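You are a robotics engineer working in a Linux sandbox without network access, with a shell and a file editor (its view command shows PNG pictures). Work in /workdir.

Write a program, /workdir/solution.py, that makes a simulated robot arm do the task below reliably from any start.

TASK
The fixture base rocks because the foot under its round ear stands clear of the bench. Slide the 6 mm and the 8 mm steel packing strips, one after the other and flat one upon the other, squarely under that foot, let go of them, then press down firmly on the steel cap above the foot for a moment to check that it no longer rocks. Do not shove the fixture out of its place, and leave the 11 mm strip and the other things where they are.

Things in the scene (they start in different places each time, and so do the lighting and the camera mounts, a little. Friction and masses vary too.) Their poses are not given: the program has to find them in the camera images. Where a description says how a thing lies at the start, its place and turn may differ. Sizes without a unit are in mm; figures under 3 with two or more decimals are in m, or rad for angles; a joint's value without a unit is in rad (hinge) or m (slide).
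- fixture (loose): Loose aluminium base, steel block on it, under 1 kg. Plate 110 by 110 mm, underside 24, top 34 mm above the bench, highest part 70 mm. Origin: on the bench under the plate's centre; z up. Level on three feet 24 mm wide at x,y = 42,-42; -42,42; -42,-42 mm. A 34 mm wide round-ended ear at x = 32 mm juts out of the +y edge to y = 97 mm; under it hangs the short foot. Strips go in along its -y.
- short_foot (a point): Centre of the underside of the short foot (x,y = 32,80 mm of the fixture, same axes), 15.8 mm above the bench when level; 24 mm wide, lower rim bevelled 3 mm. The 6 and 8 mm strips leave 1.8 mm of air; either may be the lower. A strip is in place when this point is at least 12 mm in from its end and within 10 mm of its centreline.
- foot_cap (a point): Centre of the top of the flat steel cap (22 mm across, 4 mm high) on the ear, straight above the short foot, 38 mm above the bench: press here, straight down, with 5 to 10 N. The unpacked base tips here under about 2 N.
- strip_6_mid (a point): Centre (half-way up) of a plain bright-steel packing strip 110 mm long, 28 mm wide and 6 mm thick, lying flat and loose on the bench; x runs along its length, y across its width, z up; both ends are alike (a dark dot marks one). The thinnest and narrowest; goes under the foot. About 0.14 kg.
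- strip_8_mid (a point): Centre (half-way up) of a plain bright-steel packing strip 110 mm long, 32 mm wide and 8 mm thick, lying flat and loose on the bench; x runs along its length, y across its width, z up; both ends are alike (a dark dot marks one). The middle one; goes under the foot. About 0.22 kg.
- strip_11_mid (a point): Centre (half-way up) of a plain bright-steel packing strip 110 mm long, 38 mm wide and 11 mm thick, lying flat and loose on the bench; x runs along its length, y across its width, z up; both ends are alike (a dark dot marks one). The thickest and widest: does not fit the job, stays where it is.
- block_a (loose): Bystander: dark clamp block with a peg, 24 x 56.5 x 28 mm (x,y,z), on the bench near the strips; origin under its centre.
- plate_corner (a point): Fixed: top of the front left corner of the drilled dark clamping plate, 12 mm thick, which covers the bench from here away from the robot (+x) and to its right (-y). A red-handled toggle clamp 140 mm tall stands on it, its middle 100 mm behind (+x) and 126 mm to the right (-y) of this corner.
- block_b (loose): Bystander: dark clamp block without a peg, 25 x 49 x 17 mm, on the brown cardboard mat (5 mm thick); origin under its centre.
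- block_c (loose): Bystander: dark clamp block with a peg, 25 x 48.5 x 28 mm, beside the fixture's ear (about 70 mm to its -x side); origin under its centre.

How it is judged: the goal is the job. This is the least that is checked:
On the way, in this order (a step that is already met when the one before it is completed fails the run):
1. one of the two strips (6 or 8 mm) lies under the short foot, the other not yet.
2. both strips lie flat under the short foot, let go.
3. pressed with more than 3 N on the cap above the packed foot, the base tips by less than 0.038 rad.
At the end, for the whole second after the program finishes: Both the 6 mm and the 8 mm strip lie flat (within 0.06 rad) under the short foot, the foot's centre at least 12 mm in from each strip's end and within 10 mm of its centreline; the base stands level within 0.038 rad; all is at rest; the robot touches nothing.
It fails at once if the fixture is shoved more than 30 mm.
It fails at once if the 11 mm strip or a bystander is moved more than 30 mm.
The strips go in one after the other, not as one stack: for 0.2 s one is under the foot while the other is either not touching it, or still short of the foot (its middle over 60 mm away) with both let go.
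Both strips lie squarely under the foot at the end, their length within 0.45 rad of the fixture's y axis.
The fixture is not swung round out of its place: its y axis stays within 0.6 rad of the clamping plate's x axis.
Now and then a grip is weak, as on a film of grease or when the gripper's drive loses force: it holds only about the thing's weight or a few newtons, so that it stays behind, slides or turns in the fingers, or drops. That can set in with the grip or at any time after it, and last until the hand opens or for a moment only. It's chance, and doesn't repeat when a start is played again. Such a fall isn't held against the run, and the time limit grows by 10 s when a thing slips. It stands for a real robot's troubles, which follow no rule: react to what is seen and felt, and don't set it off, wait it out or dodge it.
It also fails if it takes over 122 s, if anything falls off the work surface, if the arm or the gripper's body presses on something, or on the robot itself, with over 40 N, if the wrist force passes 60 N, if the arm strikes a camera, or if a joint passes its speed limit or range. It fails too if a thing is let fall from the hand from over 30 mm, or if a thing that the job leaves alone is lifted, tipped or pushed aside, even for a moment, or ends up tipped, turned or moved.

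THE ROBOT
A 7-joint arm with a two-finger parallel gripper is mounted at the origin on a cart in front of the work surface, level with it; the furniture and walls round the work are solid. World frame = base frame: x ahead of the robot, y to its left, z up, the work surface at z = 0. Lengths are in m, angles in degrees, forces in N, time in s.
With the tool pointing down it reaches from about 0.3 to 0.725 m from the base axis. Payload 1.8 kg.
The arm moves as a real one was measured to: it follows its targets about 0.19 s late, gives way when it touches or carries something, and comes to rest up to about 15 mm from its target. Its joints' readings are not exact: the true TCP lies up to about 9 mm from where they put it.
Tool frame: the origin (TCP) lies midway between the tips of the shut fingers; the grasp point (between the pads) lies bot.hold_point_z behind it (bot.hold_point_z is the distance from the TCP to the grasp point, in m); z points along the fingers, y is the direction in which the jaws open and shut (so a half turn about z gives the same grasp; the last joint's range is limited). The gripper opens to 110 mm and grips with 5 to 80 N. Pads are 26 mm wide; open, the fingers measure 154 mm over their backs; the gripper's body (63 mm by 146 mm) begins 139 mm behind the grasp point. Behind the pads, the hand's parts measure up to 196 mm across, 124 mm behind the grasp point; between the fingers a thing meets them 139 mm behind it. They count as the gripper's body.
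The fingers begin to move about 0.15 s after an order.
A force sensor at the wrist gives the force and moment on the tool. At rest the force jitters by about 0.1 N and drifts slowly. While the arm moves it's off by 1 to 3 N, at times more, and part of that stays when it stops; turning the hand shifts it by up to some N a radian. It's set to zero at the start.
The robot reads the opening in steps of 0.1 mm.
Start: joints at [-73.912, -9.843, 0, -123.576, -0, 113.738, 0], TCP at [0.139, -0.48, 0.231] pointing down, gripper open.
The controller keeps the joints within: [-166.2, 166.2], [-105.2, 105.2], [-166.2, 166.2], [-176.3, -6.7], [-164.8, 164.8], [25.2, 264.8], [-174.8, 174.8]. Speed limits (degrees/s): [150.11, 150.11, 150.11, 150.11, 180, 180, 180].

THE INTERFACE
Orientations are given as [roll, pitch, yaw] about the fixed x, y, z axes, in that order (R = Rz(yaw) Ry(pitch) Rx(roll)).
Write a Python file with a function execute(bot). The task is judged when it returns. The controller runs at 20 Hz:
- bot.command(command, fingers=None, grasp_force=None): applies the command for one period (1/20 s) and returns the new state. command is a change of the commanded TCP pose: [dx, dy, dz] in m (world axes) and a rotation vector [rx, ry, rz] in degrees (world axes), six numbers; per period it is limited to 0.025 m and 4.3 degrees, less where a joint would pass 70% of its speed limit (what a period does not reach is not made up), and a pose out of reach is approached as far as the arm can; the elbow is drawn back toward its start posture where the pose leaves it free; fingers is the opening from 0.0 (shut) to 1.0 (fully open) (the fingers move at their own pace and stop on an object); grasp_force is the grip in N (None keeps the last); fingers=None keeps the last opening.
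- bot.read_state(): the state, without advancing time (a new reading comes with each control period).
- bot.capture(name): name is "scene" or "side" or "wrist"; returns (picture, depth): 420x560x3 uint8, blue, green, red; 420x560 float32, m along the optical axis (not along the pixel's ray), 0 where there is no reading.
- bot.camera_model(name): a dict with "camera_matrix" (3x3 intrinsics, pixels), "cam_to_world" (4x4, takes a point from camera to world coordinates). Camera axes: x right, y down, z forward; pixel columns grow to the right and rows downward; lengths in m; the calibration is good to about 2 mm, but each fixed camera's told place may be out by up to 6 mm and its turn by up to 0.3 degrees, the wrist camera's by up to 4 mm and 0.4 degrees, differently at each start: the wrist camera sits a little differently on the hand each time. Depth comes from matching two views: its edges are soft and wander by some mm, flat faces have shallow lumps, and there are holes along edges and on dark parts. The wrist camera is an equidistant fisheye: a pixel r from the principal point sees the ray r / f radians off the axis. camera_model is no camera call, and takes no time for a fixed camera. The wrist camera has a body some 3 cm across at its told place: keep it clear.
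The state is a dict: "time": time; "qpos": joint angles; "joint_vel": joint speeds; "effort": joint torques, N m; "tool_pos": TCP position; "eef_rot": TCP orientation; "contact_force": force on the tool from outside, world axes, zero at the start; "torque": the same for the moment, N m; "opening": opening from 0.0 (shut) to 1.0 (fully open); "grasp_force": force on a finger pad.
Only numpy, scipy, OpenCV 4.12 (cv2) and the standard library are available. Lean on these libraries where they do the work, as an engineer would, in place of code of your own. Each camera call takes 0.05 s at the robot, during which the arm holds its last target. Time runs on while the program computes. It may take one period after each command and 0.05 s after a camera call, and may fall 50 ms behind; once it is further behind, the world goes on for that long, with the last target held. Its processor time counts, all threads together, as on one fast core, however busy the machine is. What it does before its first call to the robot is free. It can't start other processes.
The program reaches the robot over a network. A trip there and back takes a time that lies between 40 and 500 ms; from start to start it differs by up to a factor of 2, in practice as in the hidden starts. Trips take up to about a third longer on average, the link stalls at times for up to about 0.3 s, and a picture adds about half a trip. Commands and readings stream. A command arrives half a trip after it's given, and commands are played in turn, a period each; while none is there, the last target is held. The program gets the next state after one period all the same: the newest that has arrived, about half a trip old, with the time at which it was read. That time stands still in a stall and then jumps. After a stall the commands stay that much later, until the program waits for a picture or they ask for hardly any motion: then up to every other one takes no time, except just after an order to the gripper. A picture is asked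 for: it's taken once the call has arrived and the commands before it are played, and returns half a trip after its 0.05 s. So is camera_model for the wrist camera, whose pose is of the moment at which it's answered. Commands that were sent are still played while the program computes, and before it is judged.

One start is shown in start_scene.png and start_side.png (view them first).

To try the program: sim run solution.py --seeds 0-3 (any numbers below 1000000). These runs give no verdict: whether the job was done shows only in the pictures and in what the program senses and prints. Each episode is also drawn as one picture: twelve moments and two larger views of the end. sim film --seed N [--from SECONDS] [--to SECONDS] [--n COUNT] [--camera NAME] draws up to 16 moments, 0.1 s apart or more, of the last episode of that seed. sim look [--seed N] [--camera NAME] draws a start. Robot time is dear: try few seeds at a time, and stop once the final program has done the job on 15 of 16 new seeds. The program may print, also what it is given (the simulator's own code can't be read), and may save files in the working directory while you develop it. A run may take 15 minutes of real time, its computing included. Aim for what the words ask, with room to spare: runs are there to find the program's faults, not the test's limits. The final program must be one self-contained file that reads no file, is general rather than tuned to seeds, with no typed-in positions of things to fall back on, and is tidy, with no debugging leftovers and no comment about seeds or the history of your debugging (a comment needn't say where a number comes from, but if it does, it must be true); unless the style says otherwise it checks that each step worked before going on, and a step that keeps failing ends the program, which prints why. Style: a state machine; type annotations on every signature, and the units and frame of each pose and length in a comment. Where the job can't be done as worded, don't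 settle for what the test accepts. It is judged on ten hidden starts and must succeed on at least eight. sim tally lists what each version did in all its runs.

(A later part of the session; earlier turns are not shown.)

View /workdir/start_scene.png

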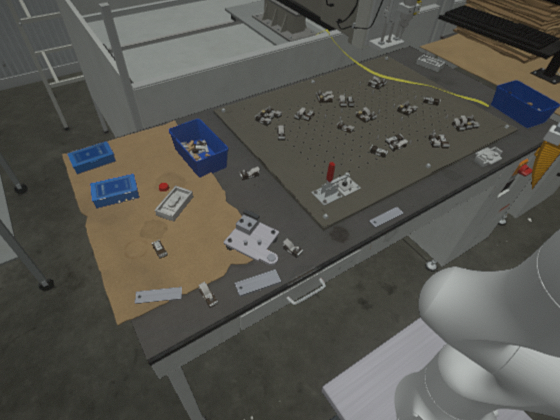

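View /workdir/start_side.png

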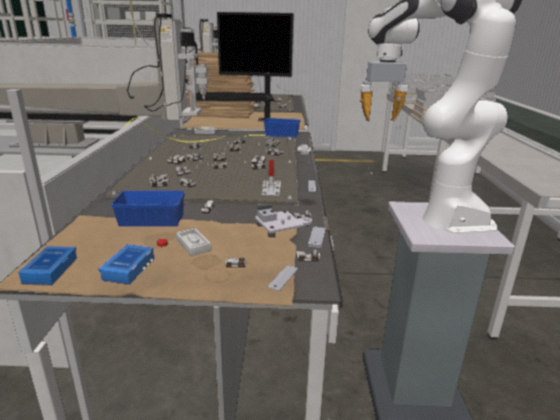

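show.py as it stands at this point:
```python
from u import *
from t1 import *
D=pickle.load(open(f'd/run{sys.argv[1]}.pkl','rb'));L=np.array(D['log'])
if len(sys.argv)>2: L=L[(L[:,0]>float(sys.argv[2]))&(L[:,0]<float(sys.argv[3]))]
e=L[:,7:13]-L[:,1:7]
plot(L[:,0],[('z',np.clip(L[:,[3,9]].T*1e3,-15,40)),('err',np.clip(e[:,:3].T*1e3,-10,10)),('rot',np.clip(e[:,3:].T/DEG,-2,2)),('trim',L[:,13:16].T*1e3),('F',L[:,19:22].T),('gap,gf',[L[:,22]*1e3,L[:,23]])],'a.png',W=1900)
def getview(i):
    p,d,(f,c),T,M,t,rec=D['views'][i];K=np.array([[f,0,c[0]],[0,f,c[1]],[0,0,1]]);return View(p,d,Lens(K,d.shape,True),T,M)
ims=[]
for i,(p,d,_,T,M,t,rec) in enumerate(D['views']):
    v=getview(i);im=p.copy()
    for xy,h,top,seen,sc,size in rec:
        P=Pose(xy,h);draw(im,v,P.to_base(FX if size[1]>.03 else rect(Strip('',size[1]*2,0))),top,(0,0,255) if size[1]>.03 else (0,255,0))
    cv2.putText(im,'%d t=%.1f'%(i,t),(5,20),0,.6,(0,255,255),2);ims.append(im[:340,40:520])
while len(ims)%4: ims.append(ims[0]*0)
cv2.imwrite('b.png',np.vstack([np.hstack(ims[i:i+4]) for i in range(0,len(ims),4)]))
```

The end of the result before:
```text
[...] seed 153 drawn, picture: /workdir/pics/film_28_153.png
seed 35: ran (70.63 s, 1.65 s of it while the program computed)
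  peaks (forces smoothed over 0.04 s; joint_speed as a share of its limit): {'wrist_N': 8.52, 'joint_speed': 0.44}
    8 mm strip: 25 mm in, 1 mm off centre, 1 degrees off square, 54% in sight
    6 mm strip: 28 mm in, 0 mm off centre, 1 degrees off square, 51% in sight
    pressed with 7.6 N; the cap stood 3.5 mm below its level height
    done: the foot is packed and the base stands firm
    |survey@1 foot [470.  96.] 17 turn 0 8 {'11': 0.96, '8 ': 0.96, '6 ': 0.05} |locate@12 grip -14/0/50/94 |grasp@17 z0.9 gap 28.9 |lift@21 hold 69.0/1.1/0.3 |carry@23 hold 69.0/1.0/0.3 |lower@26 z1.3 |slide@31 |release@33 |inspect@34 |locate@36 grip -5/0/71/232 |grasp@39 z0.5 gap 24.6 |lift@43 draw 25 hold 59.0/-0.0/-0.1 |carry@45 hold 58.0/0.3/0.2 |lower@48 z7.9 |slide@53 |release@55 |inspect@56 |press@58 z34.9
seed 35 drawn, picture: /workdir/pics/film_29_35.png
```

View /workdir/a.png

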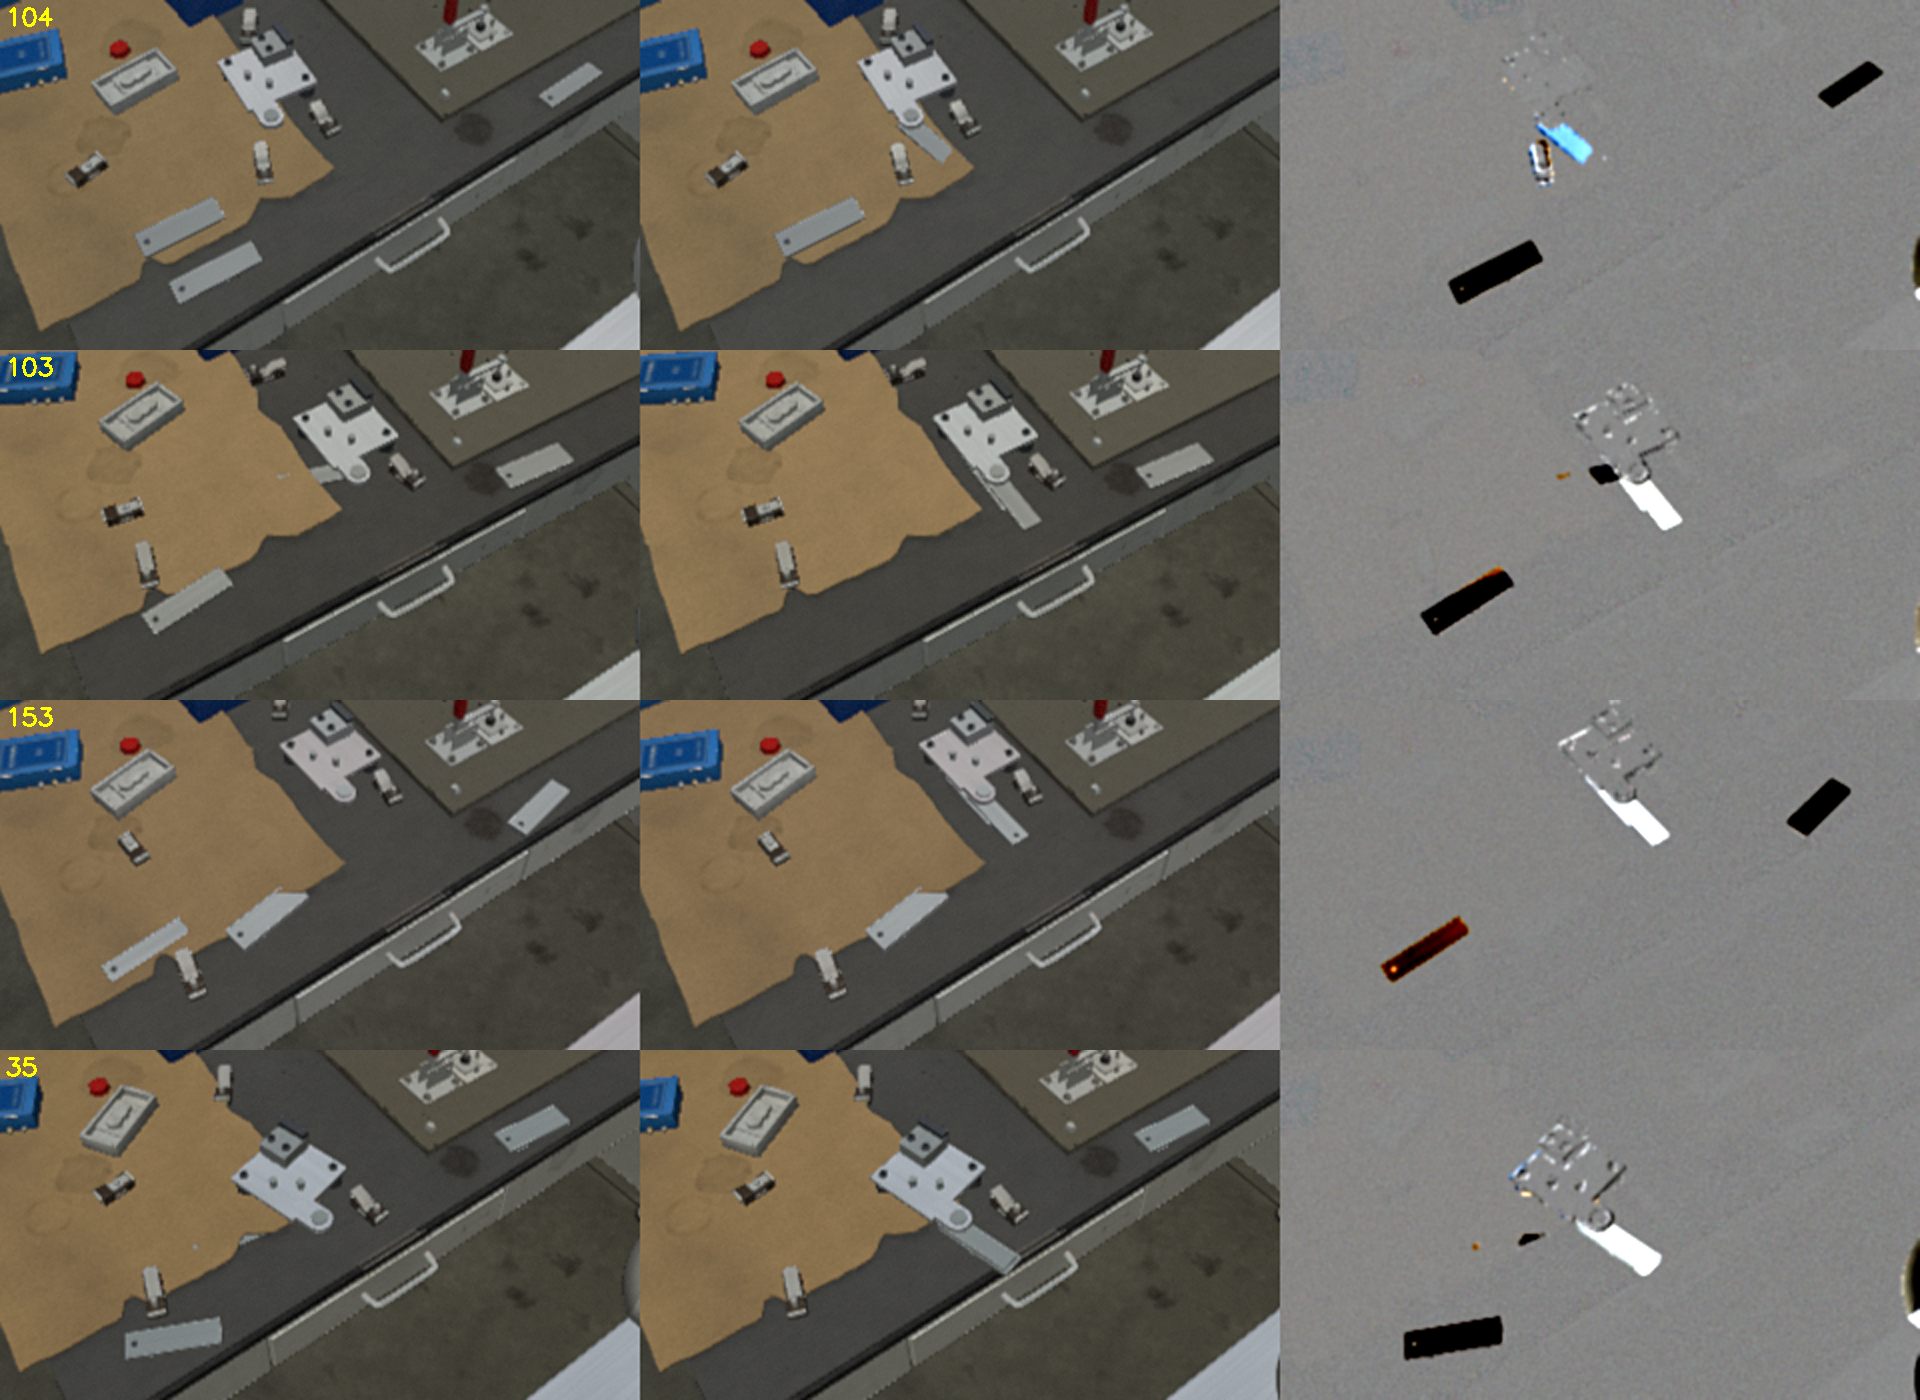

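```bash
cd /workdir; python3 show.py 103; cp b.png b1.png; python3 show.py 35; cp b.png b2.png; python3 show.py 104 20 62
```

View /workdir/b.png

View /workdir/a.png

View /workdir/b1.png

View /workdir/b2.png

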